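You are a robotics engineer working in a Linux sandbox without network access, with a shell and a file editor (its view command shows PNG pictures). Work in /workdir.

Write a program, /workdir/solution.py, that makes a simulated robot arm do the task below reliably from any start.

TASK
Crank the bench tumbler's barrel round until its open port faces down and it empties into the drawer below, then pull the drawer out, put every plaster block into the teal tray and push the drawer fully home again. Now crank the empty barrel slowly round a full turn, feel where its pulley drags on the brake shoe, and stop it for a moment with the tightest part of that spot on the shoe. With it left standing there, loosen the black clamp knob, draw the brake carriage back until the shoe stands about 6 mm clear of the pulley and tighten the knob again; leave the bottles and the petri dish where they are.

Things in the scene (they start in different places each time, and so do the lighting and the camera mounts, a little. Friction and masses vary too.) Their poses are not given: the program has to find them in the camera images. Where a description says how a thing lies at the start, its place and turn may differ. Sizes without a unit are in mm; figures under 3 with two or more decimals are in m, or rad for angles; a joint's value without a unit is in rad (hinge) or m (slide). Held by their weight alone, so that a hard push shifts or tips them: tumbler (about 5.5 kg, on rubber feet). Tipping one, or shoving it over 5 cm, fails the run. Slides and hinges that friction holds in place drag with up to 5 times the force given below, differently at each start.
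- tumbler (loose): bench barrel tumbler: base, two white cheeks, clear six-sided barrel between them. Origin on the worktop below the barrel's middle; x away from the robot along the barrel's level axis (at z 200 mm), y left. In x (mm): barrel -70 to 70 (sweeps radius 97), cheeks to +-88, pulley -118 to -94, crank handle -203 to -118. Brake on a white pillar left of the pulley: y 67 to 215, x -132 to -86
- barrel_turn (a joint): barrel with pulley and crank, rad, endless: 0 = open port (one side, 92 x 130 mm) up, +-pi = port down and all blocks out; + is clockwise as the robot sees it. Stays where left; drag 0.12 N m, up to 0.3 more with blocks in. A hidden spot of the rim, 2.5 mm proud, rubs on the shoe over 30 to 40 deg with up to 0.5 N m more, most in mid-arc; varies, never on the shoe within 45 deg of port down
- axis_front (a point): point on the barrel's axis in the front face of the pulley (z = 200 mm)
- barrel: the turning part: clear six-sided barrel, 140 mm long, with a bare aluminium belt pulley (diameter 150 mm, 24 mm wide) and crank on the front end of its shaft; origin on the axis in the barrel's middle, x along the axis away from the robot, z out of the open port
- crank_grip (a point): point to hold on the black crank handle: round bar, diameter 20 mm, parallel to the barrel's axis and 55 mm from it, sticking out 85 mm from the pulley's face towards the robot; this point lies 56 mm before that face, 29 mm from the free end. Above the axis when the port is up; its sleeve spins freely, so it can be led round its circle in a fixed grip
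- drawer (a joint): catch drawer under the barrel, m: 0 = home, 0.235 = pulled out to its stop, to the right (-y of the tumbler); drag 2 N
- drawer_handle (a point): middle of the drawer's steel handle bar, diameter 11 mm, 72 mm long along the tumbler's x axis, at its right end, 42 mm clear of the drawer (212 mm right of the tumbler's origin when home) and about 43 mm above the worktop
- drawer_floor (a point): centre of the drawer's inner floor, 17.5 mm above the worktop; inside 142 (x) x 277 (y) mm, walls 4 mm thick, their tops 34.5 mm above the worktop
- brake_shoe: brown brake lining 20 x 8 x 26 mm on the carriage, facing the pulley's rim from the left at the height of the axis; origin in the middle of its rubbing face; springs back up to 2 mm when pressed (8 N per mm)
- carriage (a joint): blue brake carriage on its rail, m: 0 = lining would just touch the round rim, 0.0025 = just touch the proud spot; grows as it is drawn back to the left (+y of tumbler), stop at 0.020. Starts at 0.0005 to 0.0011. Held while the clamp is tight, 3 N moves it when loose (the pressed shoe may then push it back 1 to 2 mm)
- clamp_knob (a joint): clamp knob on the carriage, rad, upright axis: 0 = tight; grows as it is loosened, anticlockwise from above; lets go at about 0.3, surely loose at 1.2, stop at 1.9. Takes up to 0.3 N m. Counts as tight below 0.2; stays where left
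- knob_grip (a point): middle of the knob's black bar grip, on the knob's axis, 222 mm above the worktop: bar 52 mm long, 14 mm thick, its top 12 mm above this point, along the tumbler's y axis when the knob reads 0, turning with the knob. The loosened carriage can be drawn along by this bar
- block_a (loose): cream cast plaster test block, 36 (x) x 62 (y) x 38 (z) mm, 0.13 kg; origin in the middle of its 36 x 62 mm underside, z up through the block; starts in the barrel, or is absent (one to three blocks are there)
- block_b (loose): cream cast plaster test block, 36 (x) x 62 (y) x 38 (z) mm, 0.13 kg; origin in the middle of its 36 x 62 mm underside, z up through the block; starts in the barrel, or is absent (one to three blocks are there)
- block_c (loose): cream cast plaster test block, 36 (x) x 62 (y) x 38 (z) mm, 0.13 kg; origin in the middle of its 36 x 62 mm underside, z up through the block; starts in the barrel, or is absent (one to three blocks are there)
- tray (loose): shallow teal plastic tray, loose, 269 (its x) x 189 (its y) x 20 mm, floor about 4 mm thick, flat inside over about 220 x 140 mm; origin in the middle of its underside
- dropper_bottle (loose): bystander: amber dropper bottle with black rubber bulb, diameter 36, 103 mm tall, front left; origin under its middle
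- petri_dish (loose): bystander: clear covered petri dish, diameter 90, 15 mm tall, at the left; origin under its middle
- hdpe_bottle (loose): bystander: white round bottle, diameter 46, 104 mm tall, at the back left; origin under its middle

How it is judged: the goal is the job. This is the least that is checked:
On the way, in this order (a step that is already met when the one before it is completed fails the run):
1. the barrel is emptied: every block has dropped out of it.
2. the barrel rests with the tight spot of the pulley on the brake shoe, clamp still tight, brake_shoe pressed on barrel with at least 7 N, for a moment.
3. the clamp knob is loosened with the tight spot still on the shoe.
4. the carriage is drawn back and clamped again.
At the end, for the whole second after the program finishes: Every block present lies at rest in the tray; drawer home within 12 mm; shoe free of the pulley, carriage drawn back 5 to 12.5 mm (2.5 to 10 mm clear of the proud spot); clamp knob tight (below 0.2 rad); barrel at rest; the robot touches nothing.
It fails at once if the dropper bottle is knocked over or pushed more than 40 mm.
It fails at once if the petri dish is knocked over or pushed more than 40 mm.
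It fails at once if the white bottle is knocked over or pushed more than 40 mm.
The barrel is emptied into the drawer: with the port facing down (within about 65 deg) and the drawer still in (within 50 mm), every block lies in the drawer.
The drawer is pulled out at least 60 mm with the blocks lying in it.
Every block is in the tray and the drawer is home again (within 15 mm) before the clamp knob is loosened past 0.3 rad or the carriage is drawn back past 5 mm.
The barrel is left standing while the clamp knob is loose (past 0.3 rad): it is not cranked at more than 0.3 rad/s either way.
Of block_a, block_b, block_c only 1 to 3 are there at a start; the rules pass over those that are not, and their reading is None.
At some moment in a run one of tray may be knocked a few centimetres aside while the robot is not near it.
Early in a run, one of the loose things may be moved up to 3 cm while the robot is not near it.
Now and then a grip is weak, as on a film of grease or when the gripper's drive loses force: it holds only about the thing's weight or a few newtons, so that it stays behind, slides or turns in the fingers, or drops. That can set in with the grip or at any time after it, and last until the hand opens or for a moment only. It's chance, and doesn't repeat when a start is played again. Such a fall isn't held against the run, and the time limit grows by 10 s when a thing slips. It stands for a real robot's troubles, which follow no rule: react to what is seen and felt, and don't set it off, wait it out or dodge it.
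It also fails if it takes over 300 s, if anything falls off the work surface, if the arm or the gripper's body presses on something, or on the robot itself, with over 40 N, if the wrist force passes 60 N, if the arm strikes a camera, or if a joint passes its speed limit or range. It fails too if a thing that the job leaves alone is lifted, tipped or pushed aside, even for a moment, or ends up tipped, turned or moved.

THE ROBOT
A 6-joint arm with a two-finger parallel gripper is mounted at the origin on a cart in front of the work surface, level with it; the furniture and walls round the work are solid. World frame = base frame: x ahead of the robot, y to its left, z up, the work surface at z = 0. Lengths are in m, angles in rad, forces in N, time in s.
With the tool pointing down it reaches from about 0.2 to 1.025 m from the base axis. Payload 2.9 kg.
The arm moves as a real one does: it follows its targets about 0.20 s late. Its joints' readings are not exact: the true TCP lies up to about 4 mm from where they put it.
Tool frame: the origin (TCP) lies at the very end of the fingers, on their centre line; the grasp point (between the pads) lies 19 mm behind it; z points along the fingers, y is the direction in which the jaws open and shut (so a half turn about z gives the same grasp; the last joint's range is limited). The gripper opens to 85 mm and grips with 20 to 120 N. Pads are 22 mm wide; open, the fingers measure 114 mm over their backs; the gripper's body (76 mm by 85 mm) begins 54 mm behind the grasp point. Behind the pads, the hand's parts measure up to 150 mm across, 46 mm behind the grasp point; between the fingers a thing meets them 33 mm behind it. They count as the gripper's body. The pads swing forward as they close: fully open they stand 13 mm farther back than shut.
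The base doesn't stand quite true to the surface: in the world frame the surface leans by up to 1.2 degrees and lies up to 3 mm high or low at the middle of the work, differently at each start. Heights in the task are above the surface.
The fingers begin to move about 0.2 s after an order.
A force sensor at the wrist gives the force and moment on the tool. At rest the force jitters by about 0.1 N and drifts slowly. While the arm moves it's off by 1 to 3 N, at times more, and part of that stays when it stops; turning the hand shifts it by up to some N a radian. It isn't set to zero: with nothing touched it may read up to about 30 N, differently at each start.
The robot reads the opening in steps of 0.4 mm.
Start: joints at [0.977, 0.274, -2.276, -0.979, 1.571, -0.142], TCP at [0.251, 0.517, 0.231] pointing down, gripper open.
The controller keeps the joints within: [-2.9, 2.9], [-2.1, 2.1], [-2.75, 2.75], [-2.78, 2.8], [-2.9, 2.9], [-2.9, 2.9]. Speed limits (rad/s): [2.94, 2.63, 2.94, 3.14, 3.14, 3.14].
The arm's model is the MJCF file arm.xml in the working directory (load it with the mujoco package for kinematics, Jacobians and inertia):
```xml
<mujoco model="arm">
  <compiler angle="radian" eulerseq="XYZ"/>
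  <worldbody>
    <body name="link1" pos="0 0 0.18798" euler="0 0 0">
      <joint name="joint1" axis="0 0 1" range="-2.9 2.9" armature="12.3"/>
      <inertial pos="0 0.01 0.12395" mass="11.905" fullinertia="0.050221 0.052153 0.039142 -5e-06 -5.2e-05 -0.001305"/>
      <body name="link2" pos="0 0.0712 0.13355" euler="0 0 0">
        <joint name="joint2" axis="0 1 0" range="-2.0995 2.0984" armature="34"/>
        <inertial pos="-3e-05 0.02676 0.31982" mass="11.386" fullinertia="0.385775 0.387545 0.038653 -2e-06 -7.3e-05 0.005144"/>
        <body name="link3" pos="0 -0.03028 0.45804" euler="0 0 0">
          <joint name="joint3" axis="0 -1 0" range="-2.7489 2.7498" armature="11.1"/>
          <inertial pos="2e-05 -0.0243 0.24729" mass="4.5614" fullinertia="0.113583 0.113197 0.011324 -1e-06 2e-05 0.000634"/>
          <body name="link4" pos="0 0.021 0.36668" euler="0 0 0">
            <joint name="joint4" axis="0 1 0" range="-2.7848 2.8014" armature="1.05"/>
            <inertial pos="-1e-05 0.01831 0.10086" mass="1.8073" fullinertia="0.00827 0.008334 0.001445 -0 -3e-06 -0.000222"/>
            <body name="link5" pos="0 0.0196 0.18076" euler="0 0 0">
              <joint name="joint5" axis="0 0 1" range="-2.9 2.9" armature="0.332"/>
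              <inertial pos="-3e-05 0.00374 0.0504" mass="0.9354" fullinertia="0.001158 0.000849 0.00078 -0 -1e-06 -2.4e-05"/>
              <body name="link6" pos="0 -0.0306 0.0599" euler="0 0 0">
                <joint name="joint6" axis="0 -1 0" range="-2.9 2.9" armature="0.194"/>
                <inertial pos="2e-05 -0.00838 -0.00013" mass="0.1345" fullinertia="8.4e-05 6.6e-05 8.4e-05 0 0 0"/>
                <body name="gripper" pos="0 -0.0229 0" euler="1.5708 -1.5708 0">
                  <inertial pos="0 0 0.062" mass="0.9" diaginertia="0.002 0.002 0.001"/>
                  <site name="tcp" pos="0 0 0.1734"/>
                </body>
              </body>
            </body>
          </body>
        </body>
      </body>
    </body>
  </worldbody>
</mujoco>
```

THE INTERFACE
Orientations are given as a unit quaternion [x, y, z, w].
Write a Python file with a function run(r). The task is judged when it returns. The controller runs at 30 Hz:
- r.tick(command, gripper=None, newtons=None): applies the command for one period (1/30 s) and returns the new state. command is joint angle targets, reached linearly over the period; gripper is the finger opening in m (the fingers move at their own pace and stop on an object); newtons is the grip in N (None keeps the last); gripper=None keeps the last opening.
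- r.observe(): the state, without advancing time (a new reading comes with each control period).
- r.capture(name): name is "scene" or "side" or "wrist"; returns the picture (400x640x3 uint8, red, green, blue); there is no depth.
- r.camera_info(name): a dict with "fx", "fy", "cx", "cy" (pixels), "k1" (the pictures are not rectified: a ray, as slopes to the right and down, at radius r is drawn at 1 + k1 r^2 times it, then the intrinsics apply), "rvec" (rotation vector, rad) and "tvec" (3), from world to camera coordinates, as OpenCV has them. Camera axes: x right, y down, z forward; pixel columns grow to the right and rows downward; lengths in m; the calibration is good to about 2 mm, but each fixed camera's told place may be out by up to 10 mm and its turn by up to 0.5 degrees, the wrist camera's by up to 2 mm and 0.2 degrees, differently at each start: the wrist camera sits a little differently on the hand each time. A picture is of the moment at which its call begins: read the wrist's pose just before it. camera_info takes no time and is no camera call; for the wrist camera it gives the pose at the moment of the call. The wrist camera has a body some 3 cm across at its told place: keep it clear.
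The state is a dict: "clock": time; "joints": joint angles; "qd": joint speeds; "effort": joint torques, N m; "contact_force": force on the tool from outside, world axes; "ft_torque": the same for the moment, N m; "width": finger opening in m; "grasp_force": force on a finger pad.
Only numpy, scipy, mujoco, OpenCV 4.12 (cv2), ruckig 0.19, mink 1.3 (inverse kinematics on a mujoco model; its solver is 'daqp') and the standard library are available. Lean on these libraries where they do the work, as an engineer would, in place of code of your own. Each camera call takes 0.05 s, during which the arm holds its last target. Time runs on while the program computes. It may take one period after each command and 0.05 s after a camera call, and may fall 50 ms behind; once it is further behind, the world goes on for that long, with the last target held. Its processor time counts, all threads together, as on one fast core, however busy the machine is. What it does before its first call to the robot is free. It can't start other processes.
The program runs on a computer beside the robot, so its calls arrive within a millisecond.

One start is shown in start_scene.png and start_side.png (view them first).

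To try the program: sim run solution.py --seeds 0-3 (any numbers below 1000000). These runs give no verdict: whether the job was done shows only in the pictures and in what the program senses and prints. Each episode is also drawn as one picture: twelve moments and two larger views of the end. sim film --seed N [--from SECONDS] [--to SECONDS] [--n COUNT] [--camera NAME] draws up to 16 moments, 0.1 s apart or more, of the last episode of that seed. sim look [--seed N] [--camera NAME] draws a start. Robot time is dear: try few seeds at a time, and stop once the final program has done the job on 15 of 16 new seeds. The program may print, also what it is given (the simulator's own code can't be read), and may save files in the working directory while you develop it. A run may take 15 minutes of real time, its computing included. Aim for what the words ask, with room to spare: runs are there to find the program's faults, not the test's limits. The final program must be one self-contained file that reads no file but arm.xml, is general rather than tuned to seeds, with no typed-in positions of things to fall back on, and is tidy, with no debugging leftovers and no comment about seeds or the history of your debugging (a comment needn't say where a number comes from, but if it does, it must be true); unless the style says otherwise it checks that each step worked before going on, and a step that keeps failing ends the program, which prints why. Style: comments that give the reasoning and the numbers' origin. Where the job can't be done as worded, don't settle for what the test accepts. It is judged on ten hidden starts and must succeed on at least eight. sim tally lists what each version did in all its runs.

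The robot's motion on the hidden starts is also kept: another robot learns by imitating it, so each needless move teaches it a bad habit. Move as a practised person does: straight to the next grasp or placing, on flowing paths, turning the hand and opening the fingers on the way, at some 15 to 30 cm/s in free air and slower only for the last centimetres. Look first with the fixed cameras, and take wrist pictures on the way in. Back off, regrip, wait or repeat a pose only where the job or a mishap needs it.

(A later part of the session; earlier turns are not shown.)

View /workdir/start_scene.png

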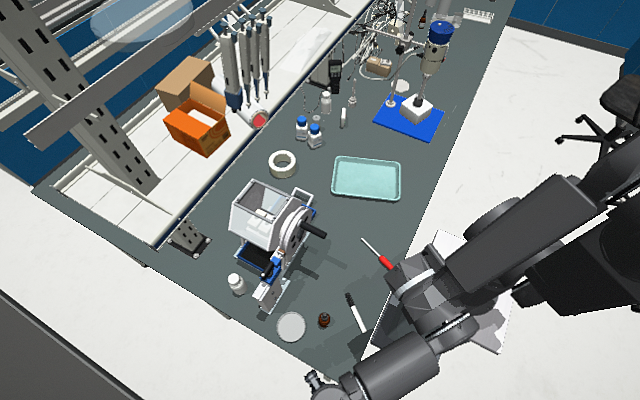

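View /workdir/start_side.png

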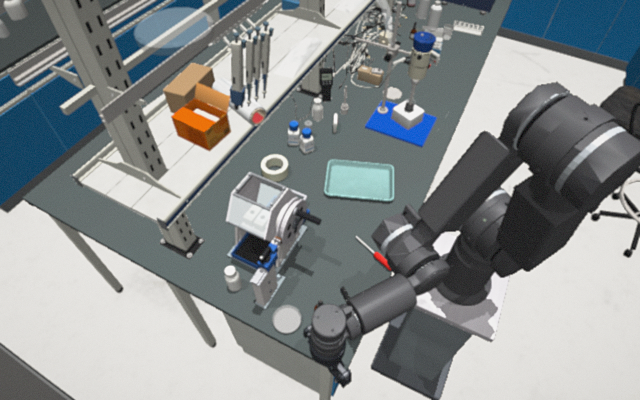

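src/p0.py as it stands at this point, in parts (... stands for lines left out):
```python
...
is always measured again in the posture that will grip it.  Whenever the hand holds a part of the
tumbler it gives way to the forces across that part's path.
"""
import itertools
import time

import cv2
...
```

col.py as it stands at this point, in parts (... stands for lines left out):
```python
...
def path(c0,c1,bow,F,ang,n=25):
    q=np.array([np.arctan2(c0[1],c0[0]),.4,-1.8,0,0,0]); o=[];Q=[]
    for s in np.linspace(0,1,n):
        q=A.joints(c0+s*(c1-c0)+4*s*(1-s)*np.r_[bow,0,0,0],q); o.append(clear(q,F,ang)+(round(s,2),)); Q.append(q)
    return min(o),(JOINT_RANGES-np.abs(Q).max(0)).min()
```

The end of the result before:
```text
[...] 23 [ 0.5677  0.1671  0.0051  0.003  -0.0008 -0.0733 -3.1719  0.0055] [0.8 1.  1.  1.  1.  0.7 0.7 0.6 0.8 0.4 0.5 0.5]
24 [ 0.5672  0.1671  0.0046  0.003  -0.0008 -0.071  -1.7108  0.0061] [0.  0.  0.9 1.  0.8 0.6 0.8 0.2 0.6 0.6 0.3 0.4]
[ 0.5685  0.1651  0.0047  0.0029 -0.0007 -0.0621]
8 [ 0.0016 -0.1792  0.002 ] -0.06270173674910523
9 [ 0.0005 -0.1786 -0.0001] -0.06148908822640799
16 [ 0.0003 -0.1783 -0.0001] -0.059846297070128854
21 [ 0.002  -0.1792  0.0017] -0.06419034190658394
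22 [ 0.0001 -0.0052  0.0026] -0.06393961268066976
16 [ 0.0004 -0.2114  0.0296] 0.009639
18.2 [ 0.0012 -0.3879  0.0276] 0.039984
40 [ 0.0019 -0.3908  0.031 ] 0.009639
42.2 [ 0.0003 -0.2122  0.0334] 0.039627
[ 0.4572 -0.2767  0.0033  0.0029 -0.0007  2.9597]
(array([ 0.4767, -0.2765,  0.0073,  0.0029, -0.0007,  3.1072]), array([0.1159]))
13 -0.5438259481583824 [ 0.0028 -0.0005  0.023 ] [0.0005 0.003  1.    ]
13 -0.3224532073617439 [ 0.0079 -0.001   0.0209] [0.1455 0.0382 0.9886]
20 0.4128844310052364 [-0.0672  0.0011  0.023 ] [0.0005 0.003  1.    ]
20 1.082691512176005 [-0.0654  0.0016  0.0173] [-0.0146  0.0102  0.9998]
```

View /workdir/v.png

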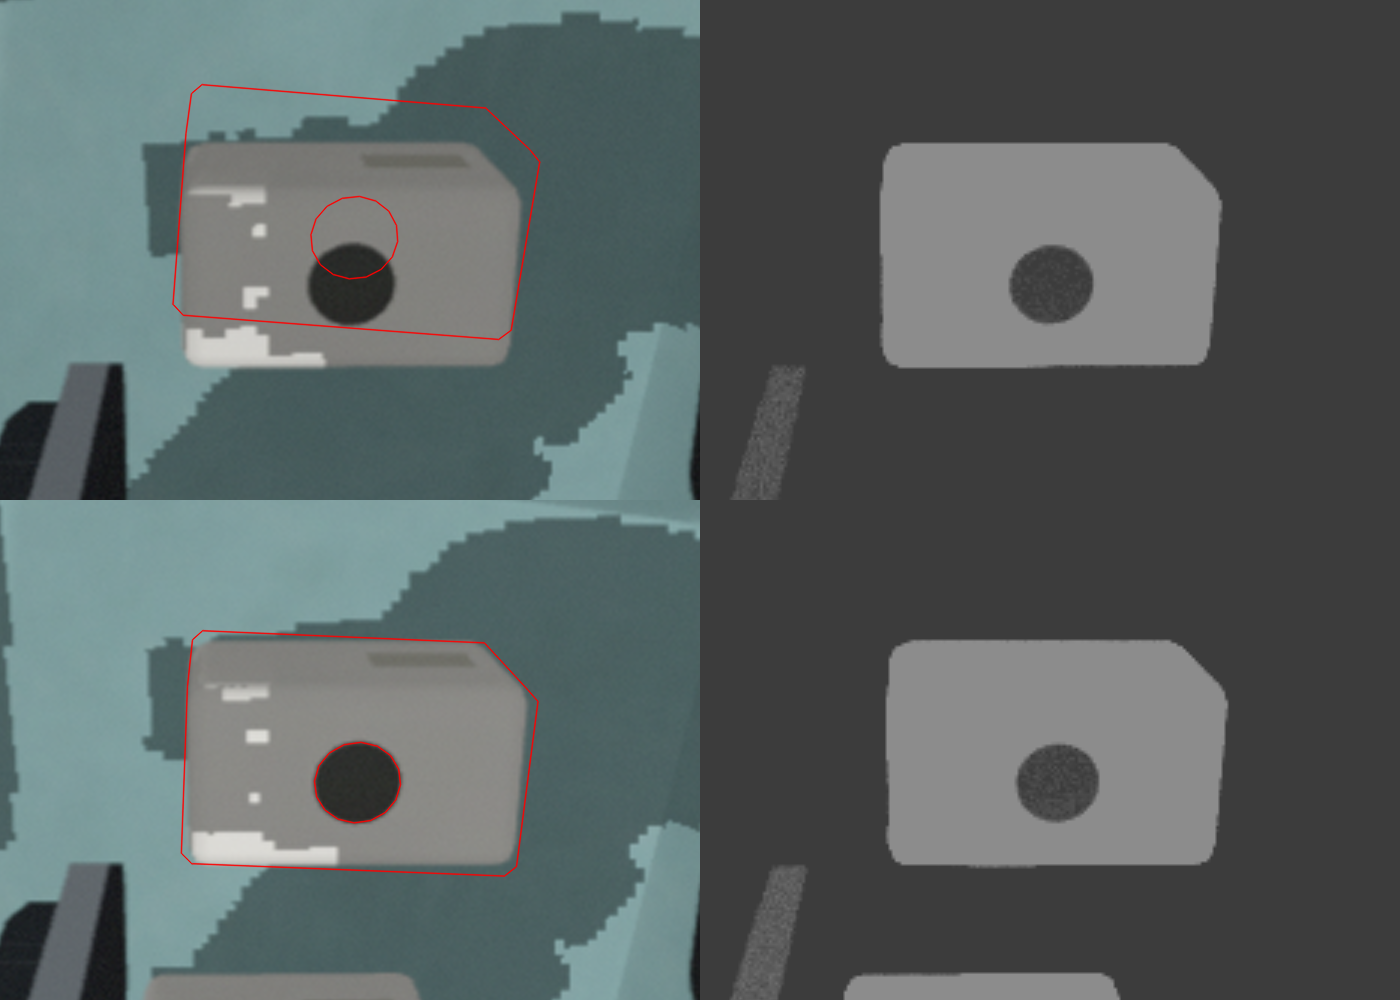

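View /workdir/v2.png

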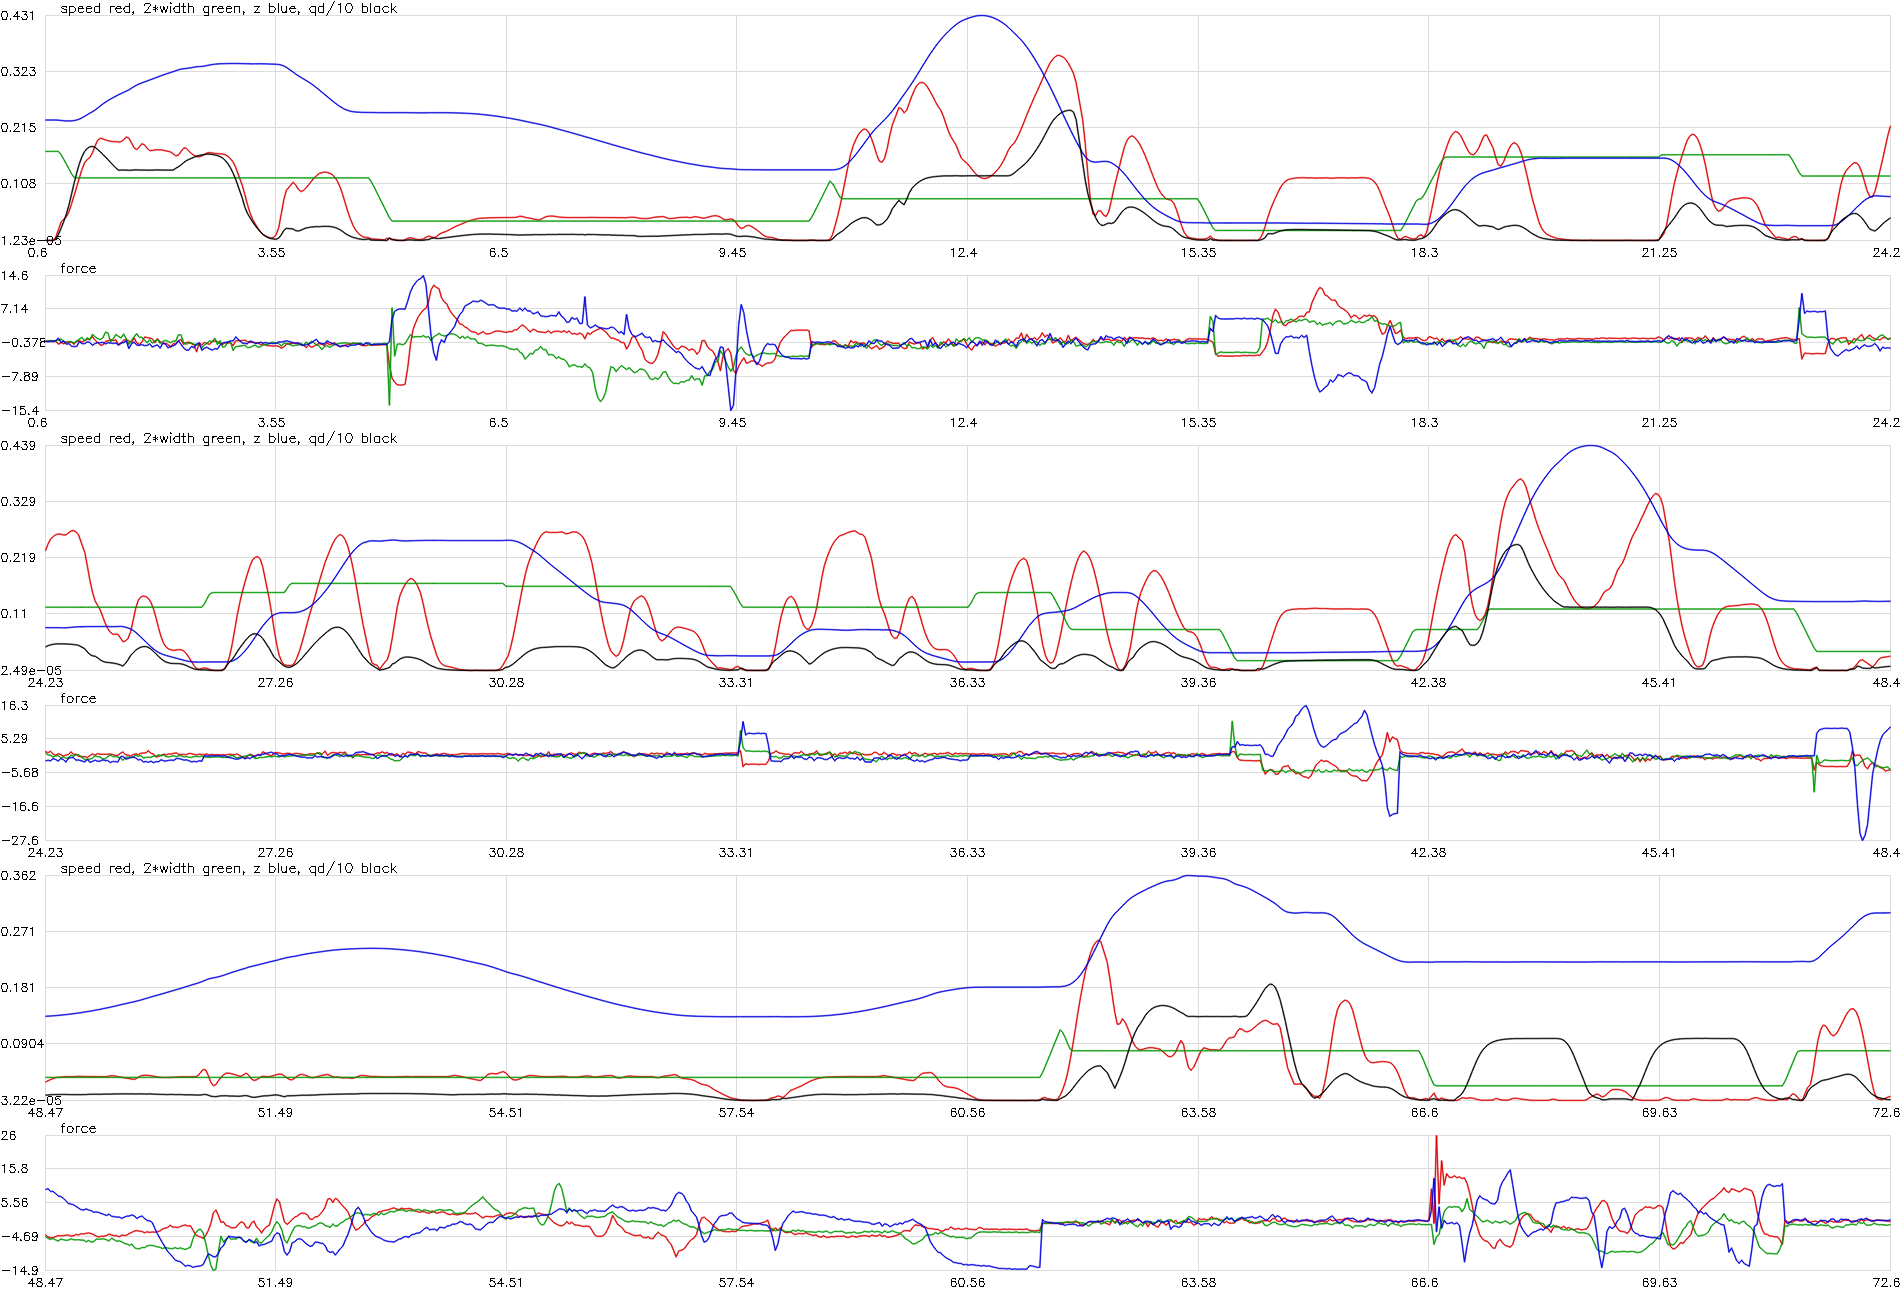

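```bash
cd /workdir; python3 - <<'E'
s=open('src/p0.py').read()
s=s.replace("import itertools\n","import functools\nimport itertools\n")
open('src/p0.py','w').write(s)

s=open('src/p3.py').read()
s=s.replace('''def measure_tray(views, guess, pace):
    """The tray's frame, within some 70 mm of the guess, or None.  It keeps the guess's height and lean."""
''','''def measure_tray(views, guess, pace, height=0.0):
    """The tray's frame, within some 70 mm of the guess, or None; `height` is how far its height may be out."""
''').replace("[0.01, 0.01, 0, 0, 0, 0.05], (10, 6, 4, 2)","[0.01, 0.01, height, 0, 0, 0.05], (12, 8, 5, 3, 2)")
s=s.replace('''        for block in found:
            mask = mask & ~block.silhouette(view)
''','''        for block in found:
            mask = mask & ~block.silhouette(view)
        # Slivers round a found block and the steel of the handle are too thin to be part of another block.
        mask = cv2.morphologyEx(mask.astype(np.uint8), cv2.MORPH_OPEN, np.ones((19, 19)))
''')
s=s.replace('''                if best_mark > 0.8:
''','''                if best_mark > 0.7:
''')
open('src/p3.py','w').write(s)

s=open('src/p4.py').read()
a=s.index("    def move(self, posture"); b=s.index("    def shift(self")
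s=s[:a]+'''    def move(self, posture, speed=FREE_SPEED, overlap=0.0, bow=(0, 0, 0)):
        """Queue a leg to start `overlap` seconds before the last ends.

        With a bow it is half an ellipse whose middle lies that far off the straight line.
        """
        change = posture - self.goal
        travel, turning = np.linalg.norm(change[:3]), TURN_ARM * np.abs(change[3:]).max()
        if np.any(bow):  # such a leg is fastest in its middle or at its ends
            length = max(np.pi / 2 * travel, np.pi * np.linalg.norm(bow), 1.25 * turning)
        else:
            length = max(travel, turning, 1e-6)
        ramp = Ramp(length, speed)
        start = self.now + max(self.time_left - min(overlap, ramp.duration), 0)
        self.legs.append((start, ramp, change, np.r_[bow, 0, 0, 0], length))

'''+s[b:]
s=s.replace('''            posture += s * change + 4 * s * (1 - s) * bow
''','''            posture += (1 - np.cos(np.pi * s)) / 2 * change + np.sin(np.pi * s) * bow if np.any(bow) else s * change
''')
open('src/p4.py','w').write(s)

s=open('src/p5.py').read()
s=s.replace("def hand_points(opening):","@functools.cache\ndef hand_points(opening):")
a=s.index("    best, best_worth = None, -np.inf\n    for block in blocks:"); b=s.index("def plan_placing")
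s=s[:a]+'''    options = []
    for block in blocks:
        covered = any(other.centre[2] > block.centre[2] + 0.006 and other.distance(block.centre + 0.03 * Z) < 0.012
                      for other in blocks)
        for axis, sign, tilt in itertools.product(range(3), (1, -1), (0, 0.35, -0.35)):
            across = sign * block.R[:, axis]
            if abs(across[2]) > 0.72:
                continue
            down = unit(across * across[2] - Z)
            R = np.c_[np.cross(across, down), across, down] @ turn(tilt * Y)
            if not wrist_turns_to(block.centre, R):
                continue
            size = 2 * Block.HALF[axis]
            top = np.abs(block.R.T @ R[:, 2]) @ Block.HALF
            cost = 30 * covered + 0.6 * abs(wrap(heading_of(R) - heading)) + 4 * abs(tilt) + 3 * abs(across[2])
            for depth, aside, gap in itertools.product((0.025, 0.016), (0, 0.008, -0.008), (0.010, 0.005)):
                position = block.centre + R @ [aside, 0, max(depth - top, -0.008) + pad_setback(size)]
                options.append((cost + 130 * abs(aside) - 60 * depth, Grip(block, position, R, size, size + 2 * gap)))
    # Costs are in mm of room, and room beyond 6 mm is worth nothing, so a roomy grip ends the search.
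    best, best_worth = None, -np.inf
    for cost, grip in sorted(options, key=lambda option: option[0]):
        if 6 - cost <= best_worth:
            break
        pads = hand_points(grip.size)[np.abs(hand_points(grip.size)[:, 2]) < 0.025]  # they swing down as they close
        points = np.vstack([hand_points(grip.opening), pads]) @ grip.R.T + grip.position
        grip.room = min([obstacles(points).min(), (grip.opening - grip.size) / 2 - 0.001]
                        + [other.distance(points).min() for other in blocks if other is not grip.block])
        worth = 1000 * min(grip.room, 0.006) - cost
        if worth > best_worth:
            best, best_worth = grip, worth
        pace()
    return best


'''+s[b:]
a=s.index("def can_reach"); b=s.index("class Grip")
s=s[:a]+'''def wrist_turns_to(position, R):
    """Whether the hand, pointing down, has this heading with joint 6 well off its stops."""
    return abs(wrap(np.arctan2(position[1], position[0]) - 0.15 - heading_of(R))) < 2.4


'''+s[b:]
s=s.replace("def __init__(self, block, position, R, size, opening, room):","def __init__(self, block, position, R, size, opening):").replace("self.size, self.opening, self.room = size, opening, room","self.size, self.opening = size, opening\n        self.room = None  # the least gap between the hand and anything else")
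a=s.index("    fingers = hand_points(grip.size + 0.014)")
s=s[:a]+'''    options = []
    for swing in np.radians(np.arange(-90, 91, 15)):
        R = turn(swing * tray.R[:, 2]) @ levelled
        height = np.abs(tray.R[:, 2] @ R @ held.R) @ Block.HALF
        for x, y in itertools.product((-0.068, 0, 0.068), (-0.025, 0, 0.025)):
            block = Block(tray([x, y, TRAY_FLOOR_Z + height]), R @ held.R)
            position = block.centre - R @ held.centre + 0.002 * Z
            margin = (TRAY_FLAT - np.abs(tray.local(block(Block.CORNERS))[:, :2])).min()
            cramped = max(NEAREST_REACH + 0.02 - np.hypot(*position[:2]), 0)
            cost = (-1000 * min(margin, 0.02) + 5 * abs(swing) + 30 * np.linalg.norm(position - grip.position)
                    + 1000 * cramped + 100 * (not wrist_turns_to(position, R)))
            options.append((cost, position, R, block))
    # As for the grips, costs are in mm and only so much room is of worth.
    best, best_worth = None, -np.inf
    for cost, position, R, block in sorted(options, key=lambda option: option[0]):
        if 28 - cost <= best_worth:
            break
        points = np.vstack([hand_points(grip.size + 0.014) @ R.T + position, block(Block.CORNERS),
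                            block(Block.CORNERS * [1, 0, 1])])
        room = min([obstacles(points).min()] + [other.distance(points).min() for other in placed]
                   + [block.distance(other(Block.CORNERS)).min() for other in placed])
        worth = 2000 * min(room, 0.014) - cost
        if worth > best_worth:
            best, best_worth = (position, R, block), worth
    return best

'''
s=s.replace("BLOCK_NEWTONS =","NEAREST_REACH = 0.44  # nearer than this, with the hand pointing down, the elbow is folded to its stop\nBLOCK_NEWTONS =")
open('src/p5.py','w').write(s)
E
cat > src/p6.py <<'E'

# --------------------------------------------------------------------------------------------------- job

TRIES = 4
# Pointing straight down, the arm cannot fold tightly enough to lead the crank round.  With the wrist
# flipped and the hand leaning 35 degrees towards the pulley it can, and the camera faces the pulley.
CRANK_TILT = np.radians(35)
# Each part is approached by a standoff, where the wrist picture is taken, and a point just clear of it.
CRANK_STANDOFF, CRANK_NEAR = np.array([-0.03, 0, 0.11]), np.array([-0.015, 0, 0.055])
HANDLE_STANDOFF, HANDLE_NEAR = np.array([-0.015, 0, 0.11]), np.array([-0.004, 0, 0.05])
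KNOB_STANDOFF, KNOB_NEAR = np.array([0, 0.04, 0.085]), np.array([0, 0.01, 0.04])  # the rail's end is in sight
# The wrist flips with the hand pointing to the right, so between crank and drawer it must clear the barrel's top.
BOW_OVER_BARREL = np.array([-0.05, -0.07, 0.21])
CARRIAGE_GOAL = 0.0085  # the proud spot's 2.5 mm and 6 mm of clearance
KNOB_LOOSE = 1.4  # surely loose from 1.2, stop at 1.9
# For each part, the opening that it reads in the grip (the pads sink in by about 1 mm) and the force to grip with.
CRANK_GRIP, HANDLE_GRIP, KNOB_GRIP = (0.019, 45), (0.010, 30), (0.013, 90)


def find_tight_spot(angles, drags):
    """The middle of the arc of raised drag, the plain drag and what the spot adds (N at the handle), or None."""
    grid = np.arange(angles[0] + 0.25, angles[-1] - 0.25, np.radians(0.5))
    drag = gaussian_filter1d(np.interp(grid, np.maximum.accumulate(angles), drags), 4)
    # The arc is at most 0.7 rad long; only one that was passed whole counts.
    peak = np.where((grid > angles[0] + 0.7) & (grid < angles[-1] - 0.7), drag, -np.inf).argmax()
    around = np.abs(grid - grid[peak])
    plain = np.median(drag[(around > 0.42) & (around < 0.9)])
    extra = drag[peak] - plain
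    # The flanks are steep, so they fix the middle better than the flat top does.
    low = np.flatnonzero(drag < plain + extra / 2)
    if extra < 3 or not low[0] < peak < low[-1]:
        return None
    begin, end = grid[low[low < peak][-1]], grid[low[low > peak][0]]
    return ((begin + end) / 2, plain, extra) if 0.2 < end - begin < 0.7 else None


class Job:
    def __init__(self, robot):
        self.arm = Arm(robot)
        views = [self.arm.look("scene"), self.arm.look("side")]
        self.tumbler = locate_tumbler(views)
        self.tray = locate_tray(views)
        self.angle = 0.0  # the barrel's turn
        self.measured = False  # whether the wrist camera has fixed the tumbler's frame yet
        self.home = self.drawer = None  # the drawer's frame when home, and now
        self.placed = []  # the blocks in the tray, in the tray's frame

    def run(self):
        self.empty_barrel()
        self.move_blocks(self.open_drawer())
        self.close_drawer()
        self.bring_spot_to_shoe()
        self.set_brake()
        print("done")

    # Taking, holding and leaving a part

    def head_for(self, standoff, near, bow=(0, 0, 0)):
        """Queue the way in; its last, slow stretch gives the time to take a picture and measure it."""
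        self.arm.move(standoff, overlap=0.45, bow=self.tumbler.R @ bow)
        self.arm.move(near, 0.1, overlap=0.4)

    def read(self, measure, what):
        """Measure from a wrist picture taken on the way, or failing that from one taken at rest."""
        for _ in range(3):
            result = measure(self.arm.look())
            if result is not None:
                return result
            self.arm.halt()
            self.arm.shift(0.025 * Z)
            self.arm.run()
            self.arm.wait(0.2)
        raise Failure(f"the wrist camera cannot make out {what}")

    def take(self, grip, *free):
        """Run down the queued last stretch and close the fingers; returns whether they hold the part."""
        self.arm.run(until=0.5)
        self.arm.tare()
        return self.arm.run_guarded(10, 0.05) and self.close_on(grip, *free)

    def close_on(self, grip, *free):
        """Close the fingers, giving way along `free`; a grip that is in place but feels weak is taken once more."""
        arm = self.arm
        width, newtons = grip
        for again in (False, True):
            if again:
                print("the grip feels weak")
                self.let_go(width + 0.016)
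            arm.jaws(0.0, newtons)
            arm.wait(0.15)  # the fingers have not begun to move yet
            if arm.state["grasp_force"] < 1:
                arm.tare()
            for _ in range(24):
                if free:
                    arm.give(*free)
                arm.tick()
                if arm.state["grasp_force"] > 0.8 * newtons:
                    break
            arm.wait(0.07)
            if self.holds(grip) or abs(arm.width - width) > 0.004:
                break
        return self.holds(grip)

    def holds(self, grip):
        width, newtons = grip
        return abs(self.arm.width - width) < 0.004 and self.arm.state["grasp_force"] > 0.5 * newtons

    def let_go(self, opening):
        """Open the fingers, and wait until they are off the part."""
        arm = self.arm
        off = min(arm.width + 0.006, 0.084)
        arm.jaws(min(max(opening, off + 0.002), 0.085))
        for _ in range(20):
            arm.tick()
            if arm.width > off:
                break

    def work(self, grip, free, done=lambda: False):
        """Follow the queued legs with a part in hand, giving way along `free`; returns whether the grip held."""
        arm = self.arm
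        while arm.time_left > 0 and not done():
            arm.give(*free)
            arm.tick()
            if not self.holds(grip) or np.linalg.norm(arm.force) > 40:
                arm.stop()
                return False
        arm.stop()
        return True

    # The crank

    def crank_posture(self, offset=(0, 0, 0)):
        R = self.tumbler.R @ hand(np.pi, CRANK_TILT)
        grip = self.tumbler(CRANK_AXIS + CRANK_RADIUS * spoke(self.angle) + offset)
        return self.arm.solve(grip + GRASP_DEPTH * R[:, 2], R, flipped=True)

    def see_front(self, view):
        """Take the tumbler's frame and the barrel's turn from a picture, if it shows them."""
        seen = measure_front(view, self.tumbler, not self.measured, self.arm.pace)
        if seen is not None:
            self.tumbler, self.angle = seen[0], self.angle + wrap(seen[1] - self.angle)
        return seen

    def take_crank(self, bow):
        arm = self.arm
        for _ in range(TRIES):
            arm.jaws(0.045 if self.measured else 0.06)
            # The handle hides the least of the pulley from high up, and the lower it stands the more so.
            higher = 0.012 * (1 - np.cos(self.angle)) * Z
            self.head_for(self.crank_posture(CRANK_STANDOFF + higher), self.crank_posture(CRANK_NEAR), bow)
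            arm.run(until=0.6 + 10 * higher[2])
            self.read(self.see_front, "the pulley")
            arm.move(self.crank_posture(CRANK_NEAR), overlap=1)
            if not self.measured:  # a second, closer look, in case the tumbler has just been moved
                self.see_front(arm.look())
                self.measured = True
            arm.move(self.crank_posture(), NEAR_SPEED, overlap=0.3)
            if self.take(CRANK_GRIP, self.tumbler.R[:, 1]):
                return
            print("missed the crank")
            self.leave_crank()
            bow = (0, 0, 0)
        raise Failure("cannot get hold of the crank")

    def crank(self, to, speed):
        """Lead the handle round to an angle; returns the angles passed and the drags, or None on a slip.

        The circle's centre gives way to the radial and axial forces.  If it has to go far, the handle has
        slid in the pads, and the angles can no longer be trusted.
        """
        arm, T = self.arm, self.tumbler.R
        R, start, way = arm.forward(arm.q)[1], self.angle, np.sign(to - self.angle)
        ramp = Ramp(abs(to - start), speed, 1.2, 5)
        centre = first_centre = arm.base[:3] - CRANK_RADIUS * T @ spoke(start)
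        t, rate, felt = 0.0, 1.0, []
        while t < ramp.duration + 0.2:
            t += rate * DT
            self.angle = start + way * ramp(t)
            out = unit((arm.tcp - centre) @ T * [0, 1, 1])
            centre = centre + arm.give(T @ out, T[:, 0])
            arm.base = arm.solve(centre + CRANK_RADIUS * T @ spoke(self.angle), R, q=arm.q)
            felt.append((self.angle + wrap(np.arctan2(-out[1], out[2]) - self.angle),
                         -way * arm.force @ T @ np.cross(X, out)))
            arm.tick()
            note('crank',*felt[-1],arm.force@T@out,arm.force@T[:,0],*(centre-first_centre)@T)
            # Slow down while the side force is high, to let the centre catch up.
            side = np.hypot(arm.force @ T @ out, arm.force @ T[:, 0])
            rate += 0.3 * (np.clip(2 - side / 18, 0.2, 1) - rate)
            if (not self.holds(CRANK_GRIP) or np.linalg.norm(arm.force) > 45
                    or np.linalg.norm(centre - first_centre) > 0.008):
                print("the crank slipped in the grip or is stuck", arm.width, arm.state['grasp_force'], arm.force, centre-first_centre)
                return None
        return np.array(felt).T

    def leave_crank(self, rise=0.1):
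        self.let_go(0.04)
        self.arm.shift(self.tumbler.R @ [CRANK_STANDOFF[0], 0, rise])

    def barrel_stands_at(self, angle, within):
        """Check the barrel's turn as the hand rises from the crank on the queued way; if it is not so, stop there."""
        arm = self.arm
        clear = max(0.27, 0.26 + CRANK_RADIUS * np.cos(self.angle))  # the pulley is in sight above the fingertips
        while self.tumbler.local(arm.tcp)[2] < clear and arm.time_left > 0:
            arm.tick()
        if self.see_front(arm.look()) is None:
            arm.halt()
            arm.move(self.crank_posture(CRANK_STANDOFF + 0.03 * Z))
            arm.run()
            self.read(self.see_front, "the pulley")
        print(f"barrel stands at {self.angle:.3f}, wanted {angle:.3f}")
        if abs(wrap(self.angle - angle)) > within:
            print("the barrel does not stand where the hand left it")
            arm.halt()
            return False
        return True

    def empty_barrel(self):
        """Crank clockwise: the blocks then slide out towards the drawer's handle, the end that comes out first."""
        def onwards():
            self.head_for(self.handle_posture(self.tumbler, HANDLE_STANDOFF),
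                          self.handle_posture(self.tumbler, HANDLE_NEAR), BOW_OVER_BARREL)

        for attempt in range(TRIES):
            self.take_crank((0, 0, 0))
            turned = self.crank(np.pi, 0.8) is not None
            self.leave_crank()
            if turned:
                onwards()
                if self.barrel_stands_at(np.pi, 0.2):
                    if self.arm.time_left == 0:
                        onwards()
                    return
        raise Failure("cannot crank the port round to face down")

    def bring_spot_to_shoe(self):
        def onwards():
            self.head_for(self.knob_posture(self.tumbler, CARRIAGE_START, 0, KNOB_STANDOFF),
                          self.knob_posture(self.tumbler, CARRIAGE_START, 0, KNOB_NEAR), (-0.02, 0, 0.035))

        for attempt in range(TRIES):
            self.take_crank(BOW_OVER_BARREL if attempt == 0 else (0, 0, 0))
            if not self.stop_on_spot():
                self.leave_crank()
                continue
            # The way to the knob leads over the pulley's top, wherever the handle stands.
            self.leave_crank(0.135 - CRANK_RADIUS * np.cos(self.angle))
            onwards()
            if self.barrel_stands_at(self.angle, 0.09):
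                if self.arm.time_left == 0:
                    self.arm.shift(max(0.32 - self.arm.goal[2], 0) * Z)
                    onwards()
                return
        raise Failure("cannot stop the barrel with its tight spot on the shoe")

    def stop_on_spot(self):
        """Feel round a full turn, go to the tight spot the shorter way, and check by the drag that it is on the shoe."""
        # The spot never rubs near port down, so a turn from there passes it whole; any other needs an overlap.
        overlap = 0 if abs(wrap(self.angle - np.pi)) < 0.3 else 1.4
        felt = self.crank(self.angle + 2 * np.pi + overlap, 0.7)
        spot = None if felt is None else find_tight_spot(*felt)
        if spot is None:
            print("felt no clear tight spot")
            return False
        middle, plain, extra = spot
        felt = self.crank(self.angle + wrap(middle - self.angle), 0.7)
        if felt is None:
            return False
        angles, drags = felt
        to_go = np.abs(angles - angles[-1])
        if to_go[0] > 0.6:  # the sensor's offset counts the other way when turning back
            plain = np.median(drags[(to_go > 0.4) & (to_go < min(0.7, to_go[0] - 0.05))])
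        arrival = np.median(drags[to_go < 0.06]) - plain
        print(f"the tight spot, at {np.degrees(wrap(middle)):.0f} deg, adds {extra:.1f} N; {arrival:.1f} N on stopping")
        self.arm.wait(0.3)
        return arrival > 0.75 * extra  # the drag follows the shoe's pressure, which is at least 11 N at the top

    # The drawer

    def handle_posture(self, drawer, offset=(0, 0, 0)):
        # The fingertips reach 14 mm below the bar's middle, which keeps them above the tray's rim.
        return self.arm.solve(drawer(DRAWER_HANDLE - 0.014 * Z + offset), drawer.R @ hand(0))

    @property
    def travel(self):
        return -self.home.local(self.drawer.origin)[1]

    def see_drawer(self, view):
        seen = measure_drawer(view, self.home, self.travel, self.arm.pace)
        if seen is not None:
            self.drawer = seen
        return seen

    def slide_drawer(self, pull):
        """From above the handle, take it, slide the drawer out or home and let go; returns whether the grip held."""
        arm, R = self.arm, self.drawer.R
        free = R[:, 0], R[:, 2]
        arm.jaws(0.04)
        arm.move(self.handle_posture(self.drawer, 0.035 * Z), 0.15, overlap=0.5)
        arm.move(self.handle_posture(self.drawer), NEAR_SPEED, overlap=0.3)
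        if pull:  # the tray may have been knocked into the drawer's way
            self.see_tray([arm.look("scene"), arm.look("side")])
        held = self.take(HANDLE_GRIP, R[:, 1])
        grasp = arm.goal[:3]
        if held and pull:
            arm.shift((self.travel - self.free_travel()) * R[:, 1], 0.13)
            held = self.work(HANDLE_GRIP, free)
        elif held:
            # The fingers flex by some mm, so the last of the way is pushed slowly until the stop is felt.
            arm.shift((self.travel - 0.003) * R[:, 1], 0.13)
            arm.shift(0.012 * R[:, 1], 0.012, overlap=0.2)
            drags = []

            def at_stop():
                drags.append(-arm.force @ R[:, 1])
                return arm.time_left < 1.1 and drags[-1] > max(np.median(drags), 2) + 5

            held = self.work(HANDLE_GRIP, free, at_stop)
        if not held:
            print("the drawer's handle was missed or has slipped")
        self.drawer = Frame(self.drawer.p + np.r_[arm.goal[:3] - grasp, 0, 0, 0])
        self.let_go(0.04)
        return held

    def free_travel(self):
        """How far to pull: to just short of the stop, or of the tray if that leaves the blocks within reach."""
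        rim = self.tray(TRAY_RIM)
        rim = rim[cv2.convexHull(rim[:, :2].astype(np.float32), returnPoints=False)[:, 0]]
        rim = self.home.local(np.linspace(rim, np.roll(rim, 1, axis=0), 30).reshape(-1, 3))
        ahead = -0.167 - rim[np.abs(rim[:, 0]) < 0.083, 1] - 0.01
        return np.clip(ahead.min(initial=1), 0.17, DRAWER_TRAVEL - 0.008)

    def open_drawer(self):
        """Pull the drawer out; returns the blocks in it."""
        arm = self.arm
        self.home = self.drawer = self.tumbler
        arm.run(until=0.55)
        self.home = self.read(self.see_drawer, "the drawer")
        self.tray = Frame(np.r_[self.ground(self.tray.origin), self.home.p[3:5], self.tray.p[5]])
        for _ in range(TRIES):
            if self.slide_drawer(pull=True):
                arm.shift(0.09 * Z)
                blocks = self.survey_drawer()
                if self.travel > 0.16:
                    return blocks
            arm.shift(max(0.12 - arm.goal[2], 0) * Z)
            arm.run()
            self.read(self.see_drawer, "the drawer")
            arm.move(self.handle_posture(self.drawer, HANDLE_NEAR + 0.02 * Z))
        raise Failure("cannot pull the drawer out")

    def close_drawer(self):
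        arm = self.arm
        for _ in range(TRIES):
            held = self.slide_drawer(pull=False)
            arm.move(self.handle_posture(self.drawer, HANDLE_STANDOFF + 0.015 * Z))
            arm.run(until=0.4 if held else 0)
            self.read(self.see_drawer, "the drawer")
            print(f"the drawer is {1000 * self.travel:.1f} mm from home")
            if self.travel < 0.006:
                return
            arm.move(self.handle_posture(self.drawer, HANDLE_NEAR + 0.02 * Z))
        raise Failure("cannot push the drawer home")

    # The blocks

    def ground(self, points):
        """These points dropped onto the bench."""
        return self.home(self.home.local(points) * [1, 1, 0])

    def see_tray(self, views, height=0.0):
        self.tray = measure_tray(views, self.tray, self.arm.pace, height) or self.tray

    def in_tray(self, block):
        """Whether the block is down in the tray, not on its rim or propped against it from outside."""
        corners = self.tray.local(block(Block.CORNERS))
        return np.all(np.abs(corners[:, :2]) < TRAY_HALF - 0.008) and corners[:, 2].min() < 0.014

    def note_placed(self, block):
        self.placed.append(Block(self.tray.local(block.centre), self.tray.R.T @ block.R))

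    def blocks_in_tray(self):
        return [Block(self.tray(block.centre), self.tray.R @ block.R) for block in self.placed]

    def fixtures(self, points):
        """Distance from the tumbler and from the drawer with its handle."""
        t, d = self.home.local(points), self.drawer.local(points)
        walls = np.maximum(box_distance(d, (-0.075, -0.167, 0), (0.075, 0.118, DRAWER_RIM_Z)),
                           -box_distance(d, (-0.071, -0.160, DRAWER_FLOOR_Z), (0.071, 0.114, 1)))
        return np.min([walls, box_distance(d, (-0.042, -0.218, 0.03), (0.042, -0.165, 0.049)),
                       box_distance(t, (-0.12, -0.10, 0), (0.09, 0.22, 0.30))], axis=0)

    def obstacles(self, points):
        """Distance from all that a hand must avoid in picking a block, the other loose blocks apart."""
        tray = box_distance(self.tray.local(points), np.r_[-TRAY_HALF, 0], np.r_[TRAY_HALF, TRAY_RIM_Z])
        return np.min([self.fixtures(points), self.home.local(points)[:, 2], tray]
                      + [block.distance(points) for block in self.blocks_in_tray()], axis=0)

    def drawer_places(self):
        return self.drawer(list(itertools.product(np.arange(-0.06, 0.061, 0.005), np.arange(-0.15, 0.101, 0.005),
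                                                  [DRAWER_FLOOR_Z])))

    def places_round(self, point):
        """Spots on whatever lies within 14 cm of a point, short of the tumbler and of the clutter behind the drawer."""
        near = np.arange(-0.14, 0.141, 0.005)
        spots = self.ground(point + np.array(list(itertools.product(near, near, [0]))))
        t, d = self.home.local(spots), self.drawer.local(spots)
        in_drawer = box_distance(d, (-0.075, -0.167, -1), (0.075, 0.118, 1)) < 0
        in_tray = np.all(np.abs(self.tray.local(spots)[:, :2]) < TRAY_HALF, axis=1)
        spots += np.where(in_drawer, DRAWER_FLOOR_Z, in_tray * TRAY_FLOOR_Z)[:, None] * Z
        return spots[(t[:, 1] < -0.11) & (t[:, 0] < 0.08)]

    def survey_drawer(self):
        """Rise over the open drawer and find the blocks in it, from two pictures taken on the way."""
        arm = self.arm
        arm.jaws(0.082)
        arm.move(arm.solve(self.drawer([-0.025, -0.07, 0.15]), self.drawer.R @ hand(0)), 0.16, overlap=0.4)
        arm.run(until=0.7)
        views = [arm.look()]
        arm.run(until=0.25)
        views.append(arm.look())
        if self.see_drawer(views[1]) is None:
            self.read(self.see_drawer, "the drawer")
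        return find_blocks(views, self.drawer_places(), arm.pace)

    def survey_round(self, point, known):
        """After a mishap, look again at all that lies round a point; returns the blocks outside the tray."""
        arm = self.arm
        arm.jaws(0.085)
        over = unit(point * [1, 1, 0]) * max(np.hypot(*point[:2]) - 0.03, NEAREST_REACH + 0.02)
        over = self.home(np.minimum(self.home.local(over) * [1, 1, 0], [1, -0.24, 1]))  # clear of the barrel
        arm.shift(max(0.14 - arm.goal[2], 0) * Z)
        views = []
        for side in (-0.08, 0):
            arm.move(arm.solve(over + [0, side, 0.25], self.home.R @ hand(0)), overlap=0.4)
            arm.run()
            views.append(arm.look())
        self.see_tray(views, 0.003)
        self.see_drawer(views[1])
        seen = find_blocks(views, self.places_round(point), arm.pace)

        def elsewhere(blocks):
            return [block for block in blocks if np.abs(block.centre - point)[:2].max() > 0.12
                    and all(other.distance(block.centre) > 0 for other in seen)]

        blocks, self.placed = seen + elsewhere(known + self.blocks_in_tray()), []
        for block in filter(self.in_tray, blocks):
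            self.note_placed(block)
        print('survey',[(self.drawer.local(b.centre),b.R[2],self.in_tray(b)) for b in blocks])
        return [block for block in blocks if not self.in_tray(block)]

    def over(self, position, R, height):
        """The posture that lies back along the fingers from this pose, at a height above the bench."""
        return self.arm.solve(position - R[:, 2] * max(height - self.home.local(position)[2], 0.04) / -R[2, 2], R)

    def pick(self, grip):
        """Come down on the block and grip it; returns whether it is held."""
        arm = self.arm
        tight = grip.room < 0.004
        arm.jaws(grip.opening)
        arm.move(arm.solve(grip.position - 0.04 * grip.R[:, 2], grip.R), 0.2, overlap=0.45)
        arm.move(arm.solve(grip.position, grip.R), 0.04 if tight else NEAR_SPEED, overlap=0.1 if tight else 0.3)
        arm.run(until=0.9 if tight else 0.5)
        arm.tare()
        if not arm.run_guarded(7, 0.05):
            return False
        # The tray may have been knocked; the time the fingers take to close is free for looking.
        arm.jaws(0.0, BLOCK_NEWTONS)
        arm.tick()
        self.see_tray([arm.look("scene"), arm.look("side")])
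        return self.close_on((grip.size - 0.001, BLOCK_NEWTONS))

    def carry(self, grip, others):
        """Lift the block, carry it to the tray and set it down; returns it as placed, or None if it fell."""
        arm = self.arm

        def still_held(until):
            while arm.time_left > until and arm.width > grip.size - 0.008:
                arm.tick()
            return arm.width > grip.size - 0.008

        # It goes low, so as not to fall far if it slips: 25 mm over the drawer's handle and the other blocks.
        tops = [self.home.local(block(Block.CORNERS))[:, 2].max() for block in others + self.blocks_in_tray()]
        bottom = self.home.local(grip.block(Block.CORNERS))[:, 2].min()
        height = self.home.local(grip.position)[2] + max(max(tops + [0.049]) + 0.025 - bottom, 0.03)
        arm.move(self.over(grip.position, grip.R, height), 0.2)
        arm.tick()
        position, R, block = plan_placing(grip, self.tray, self.blocks_in_tray(), self.fixtures)
        arm.move(self.over(position, R, height), overlap=0.38)
        if not still_held(0.45):
            return None
        # A last look at the tray from close by; the place moves with it.
        before = self.tray
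        self.see_tray([arm.look()], 0.002)
        print('tray moved',self.tray.p-before.p)
        position, R = self.tray(before.local(position)), self.tray.R @ before.R.T @ R
        block = Block(self.tray(before.local(block.centre)), self.tray.R @ before.R.T @ block.R)
        if np.linalg.norm(self.tray.origin - before.origin) > 0.01:
            arm.move(self.over(position, R, height), overlap=1)
        arm.move(arm.solve(position + 0.014 * Z, R), 0.2, overlap=0.35)
        arm.move(arm.solve(position, R), 0.04, overlap=0.25)
        if not still_held(0.7):
            return None
        arm.tare()
        arm.run_guarded(5, 0)
        if not still_held(0):
            return None
        self.let_go(grip.size + 0.014)
        arm.move(self.over(position, R, max(height, 0.11)))
        return block

    def lies_in_tray(self, block):
        """Check on a block just put down, as the hand rises from it, and note its place."""
        arm = self.arm
        while (arm.tcp - block.centre)[2] < 0.055 and arm.time_left > 0:
            arm.tick()
        seen, mark = fit_block([arm.look()], block, False, arm.pace)
        print(f'placed {mark:.2f}', self.tray.local(seen.centre), seen.centre - block.centre)
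        if mark > 0.5 and self.in_tray(seen):
            self.note_placed(seen)
        return mark > 0.5 and self.in_tray(seen)

    def move_blocks(self, blocks):
        arm = self.arm
        count, put_down = len(blocks), None
        print(f"{count} block(s) in the drawer")
        if count == 0:
            raise Failure("no block has come out of the barrel")
        for _ in range(count + 1 + 2 * TRIES):
            # Set off for the next block, or for the drawer's handle, before checking on the last one.
            grip = plan_grip(blocks, self.obstacles, arm.goal[5], arm.pace) if blocks else None
            far = grip is None or np.linalg.norm((arm.goal[:3] - grip.position)[:2]) > 0.08 or put_down is not None
            if grip is None:
                self.head_for(self.handle_posture(self.drawer, HANDLE_STANDOFF),
                              self.handle_posture(self.drawer, HANDLE_NEAR))
            elif far:
                self.head_for(self.over(grip.position, grip.R, 0.125), self.over(grip.position, grip.R, 0.09))
            last, put_down = put_down, None
            if last is not None and not self.lies_in_tray(last):
                print("a block does not lie as it was put")
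                arm.halt()
                blocks = self.survey_round(last.centre, blocks)
                continue
            arm.jaws(0.04 if grip is None else grip.opening)
            if far:
                arm.run(until=0.55)
            if grip is None:
                view = arm.look()
                self.see_drawer(view)
                if len(self.placed) >= count and not find_blocks([view], self.drawer_places(), arm.pace):
                    return
                arm.halt()
                arm.shift(0.04 * Z)
                blocks = self.survey_drawer() or self.survey_round((self.drawer(-0.08 * Y) + self.tray.origin) / 2, [])
                if not blocks and len(self.placed) < count:
                    raise Failure("a block is lost")
            else:
                blocks, put_down = self.move_block(grip, [b for b in blocks if b is not grip.block], far)
        raise Failure("cannot get every block into the tray")

    def move_block(self, grip, others, look_first):
        """Try to move a block to the tray; returns the blocks left outside it, and this one if it was put down."""
        arm, block = self.arm, grip.block
        if look_first:
            seen, mark = fit_block([arm.look()], block, np.abs(block.R[2]).max() > 0.995, arm.pace)
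            print(f'refit {mark:.2f}', seen.centre - block.centre)
            if mark < 0.35 or np.linalg.norm(seen.centre - block.centre) > 0.012:
                print("a block has shifted")
                arm.halt()
                return self.survey_round(block.centre, others), None
            moved = seen.R @ block.R.T
            grip.block, grip.R = seen, moved @ grip.R
            grip.position = seen.centre + moved @ (grip.position - block.centre)
        print(f'grip size {grip.size:.3f} room {grip.room:.4f} head {heading_of(grip.R):.2f}', self.drawer.local(grip.block.centre), grip.block.R[2])
        if not self.pick(grip):
            print("missed a block")
            self.let_go(grip.opening)
            arm.move(self.over(grip.position, grip.R, 0.12))
            return self.survey_round(block.centre, others), None
        put_down = self.carry(grip, others)
        if put_down is None:
            print("a block slipped from the fingers")
            where = arm.tcp
            arm.halt()
            return self.survey_round(where, others), None
        return others, put_down

    # The brake

    def knob_posture(self, frame, travel, knob, offset=(0, 0, 0)):
        # The fingertips stay 4 mm above the carriage's post; the camera is on the barrel's side, well above it.
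        return self.arm.solve(frame(KNOB + travel * Y - 0.0045 * Z + offset), frame.R @ hand(knob - np.pi / 2))

    def set_brake(self):
        arm = self.arm
        frame, travel, knob = self.tumbler, CARRIAGE_START, 0.0
        arm.run(until=0.55)
        for attempt in range(TRIES + 1):
            frame, travel, knob = self.read(
                lambda view: measure_brake(view, frame, travel, knob, attempt > 0, arm.pace), "the clamp knob")
            print(f"the carriage is at {1000 * travel:.1f} mm, the knob at {knob:.2f} rad")
            drawn_back = abs(travel - CARRIAGE_GOAL) < 0.002
            if drawn_back and knob < 0.1:
                return
            if attempt == TRIES:
                raise Failure("cannot set and clamp the brake carriage")
            arm.move(self.knob_posture(frame, travel, knob, 0.03 * Z), 0.2, overlap=0.5)
            arm.move(self.knob_posture(frame, travel, knob), 0.06, overlap=0.25)
            held = self.take(KNOB_GRIP, frame.R @ turn(knob * Z) @ X)
            if held:
                # The fingers flex, so the hand goes a little further than the knob and the carriage have to.
                tight = arm.goal - [0, 0, 0, 0, 0, knob + 0.02]
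                if not drawn_back:
                    pull = CARRIAGE_GOAL - travel
                    pull = np.r_[(pull + 0.0008 * np.sign(pull)) * frame.R[:, 1], 0, 0, 0]
                    arm.move(arm.goal + [0, 0, 0, 0, 0, KNOB_LOOSE - knob], 0.22)
                    arm.move(arm.goal + pull, 0.018, overlap=0.15)
                    tight = tight + pull
                arm.move(tight, 0.22, overlap=0.1)
                held = self.work(KNOB_GRIP, (frame.R[:, 0], frame.R[:, 2]))
                arm.wait(0.15)
            if not held:
                print("the knob was missed or has slipped")
            self.let_go(0.04)
            arm.shift(0.035 * Z, 0.2)
            arm.move(self.knob_posture(frame, CARRIAGE_START, 0, KNOB_STANDOFF), 0.2, overlap=0.35)
            arm.run()
            arm.wait(0.2)


def run(r):
    try:
        Job(r).run()
    except Failure as failure:
        print(f"giving up: {failure}")
E
python3 - <<'E'
s=open('src/p4.py').read()
s=s.replace('''        for rate in np.linspace(0.85, 0.1, 6):
            self.tick(rate)
        self.base, self.legs = self.posture(self.q), []
''','''        for rate in np.linspace(0.85, 0.1, 6):
            self.tick(rate)
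        self.stop()

    def stop(self):
        """Drop the rest of the path at once, which the arm's own lag makes gentle enough at working speeds."""
        self.base, self.legs = self.posture(self.q), []
''')
open('src/p4.py','w').write(s)
s=open('col.py').read()
s=s.replace("c0+s*(c1-c0)+4*s*(1-s)*np.r_[bow,0,0,0]","(c0+(1-np.cos(np.pi*s))/2*(c1-c0)+np.sin(np.pi*s)*np.r_[bow,0,0,0]) if np.any(bow) else c0+s*(c1-c0)")
open('col.py','w').write(s)
E
cat > a.py <<'E'
from col import *
class R0(Sim):
    pass
def trial(F,kind,bow,ang=np.pi):
    j=Job.__new__(Job); j.tumbler=F; j.angle=ang; j.arm=A
    c={'cd':j.crank_posture(),'ck':j.crank_posture(),'dc':j.handle_posture(F),'sc':np.array([.2508,.517,.2308,1.571,1.571,1.119])}[kind]
    q=A.joints(c,np.array([np.arctan2(c[1],c[0]),.4,-1.8,0,0,0])); a=Arm(Sim(q)); j.arm=a; log=[]
    tick=a.robot.tick
    def t(*x): s=tick(*x); log.append(s); return s
    a.robot.tick=t
    if kind=='cd': a.shift(F.R@[-.03,0,.1]); j.head_for(j.handle_posture(F,HANDLE_STANDOFF),j.handle_posture(F,HANDLE_NEAR),bow)
    if kind=='ck': a.shift(F.R@[-.03,0,.135-.055*np.cos(ang)]); j.head_for(j.knob_posture(F,0,0,KNOB_STANDOFF),j.knob_posture(F,0,0,KNOB_NEAR),bow)
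    if kind=='dc': a.move(j.handle_posture(F,HANDLE_STANDOFF+.015*Z)); a.run(.2)
    if kind in('dc','sc'): j.head_for(j.crank_posture(CRANK_STANDOFF+.012*(1-np.cos(ang))*Z),j.crank_posture(CRANK_NEAR),bow)
    a.run(); P=np.array([A.forward(s['joints'])[0] for s in log])
    cl=min(clear(s['joints'],F,ang,.045)+(round(s['clock'],1),) for s in log[18:-12:2])
    return cl,round(float(np.max(np.abs([s['qd'] for s in log])/JOINT_SPEEDS)),2),round(float(np.linalg.norm(np.diff(P,axis=0),axis=1).max()*30),2),round(len(log)/30,1),round(float((JOINT_RANGES-np.abs([s['joints'] for s in log]).max(0)).min()),2)
Fs=[Frame([x,y,0,0,0,w]) for x,y,w in ((.53,.18,-.1),(.57,.03,.15),(.57,.03,-.1),(.68,.03,-.1),(.68,.19,.15))]
def ev(k):
    r=[trial(F,*k) for F in Fs]; return k,min(x[0] for x in r),[max(x[i] for x in r) for i in (1,2,3)],min(x[4] for x in r)
from multiprocessing import Pool
K=[(k,b) for b in ([-.05,-.07,.21],[-.05,-.08,.225],[-.04,-.04,.22],[-.07,-.06,.21]) for k in ('cd','dc')]+[('sc',[0,0,0],0)]+[('ck',[-.02,0,.035],a) for a in (0,1.57,2.3,4,4.7)]
for r in Pool(4).map(ev,K): print(r)
E
python3 a.py
```

```text
(('cd', [-0.05, -0.07, 0.21]), (0.006, 'barrel', 'cam', 2.6), [0.69, 0.27, 4.6], 0.2)
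(('dc', [-0.05, -0.07, 0.21]), (0.026, 'barrel', 'cam', 2.6), [0.67, 0.28, 5.1], 0.2)
(('cd', [-0.05, -0.08, 0.225]), (0.023, 'barrel', 'cam', 2.6), [0.66, 0.27, 4.6], 0.19)
(('dc', [-0.05, -0.08, 0.225]), (0.036, 'pulley', 'j4', 0.6), [0.64, 0.28, 5.1], 0.2)
(('cd', [-0.04, -0.04, 0.22]), (0.005, 'barrel', 'cam', 2.6), [0.7, 0.28, 4.6], 0.2)
(('dc', [-0.04, -0.04, 0.22]), (0.026, 'barrel', 'cam', 2.6), [0.68, 0.29, 5.1], 0.2)
(('cd', [-0.07, -0.06, 0.21]), (0.008, 'barrel', 'cam', 2.7), [0.69, 0.27, 4.6], 0.19)
(('dc', [-0.07, -0.06, 0.21]), (0.028, 'barrel', 'cam', 2.6), [0.67, 0.29, 5.1], 0.2)
(('sc', [0, 0, 0], 0), (0.049, 'shoulder', 'wrist', 2.3), [0.58, 0.25, 3.5], 0.43)
(('ck', [-0.02, 0, 0.035], 0), (0.056, 'knob', 'finger', 3.5), [0.55, 0.19, 4.5], 0.27)
(('ck', [-0.02, 0, 0.035], 1.57), (0.052, 'pulley', 'finger', 0.6), [0.55, 0.26, 4.7], 0.27)
(('ck', [-0.02, 0, 0.035], 2.3), (0.05, 'pulley', 'finger', 0.6), [0.55, 0.27, 4.9], 0.27)
(('ck', [-0.02, 0, 0.035], 4), (0.04, 'pillar', 'finger', 0.6), [0.55, 0.27, 4.7], 0.27)
(('ck', [-0.02, 0, 0.035], 4.7), (0.052, 'pulley', 'finger', 0.6), [0.55, 0.26, 4.6], 0.27)
```

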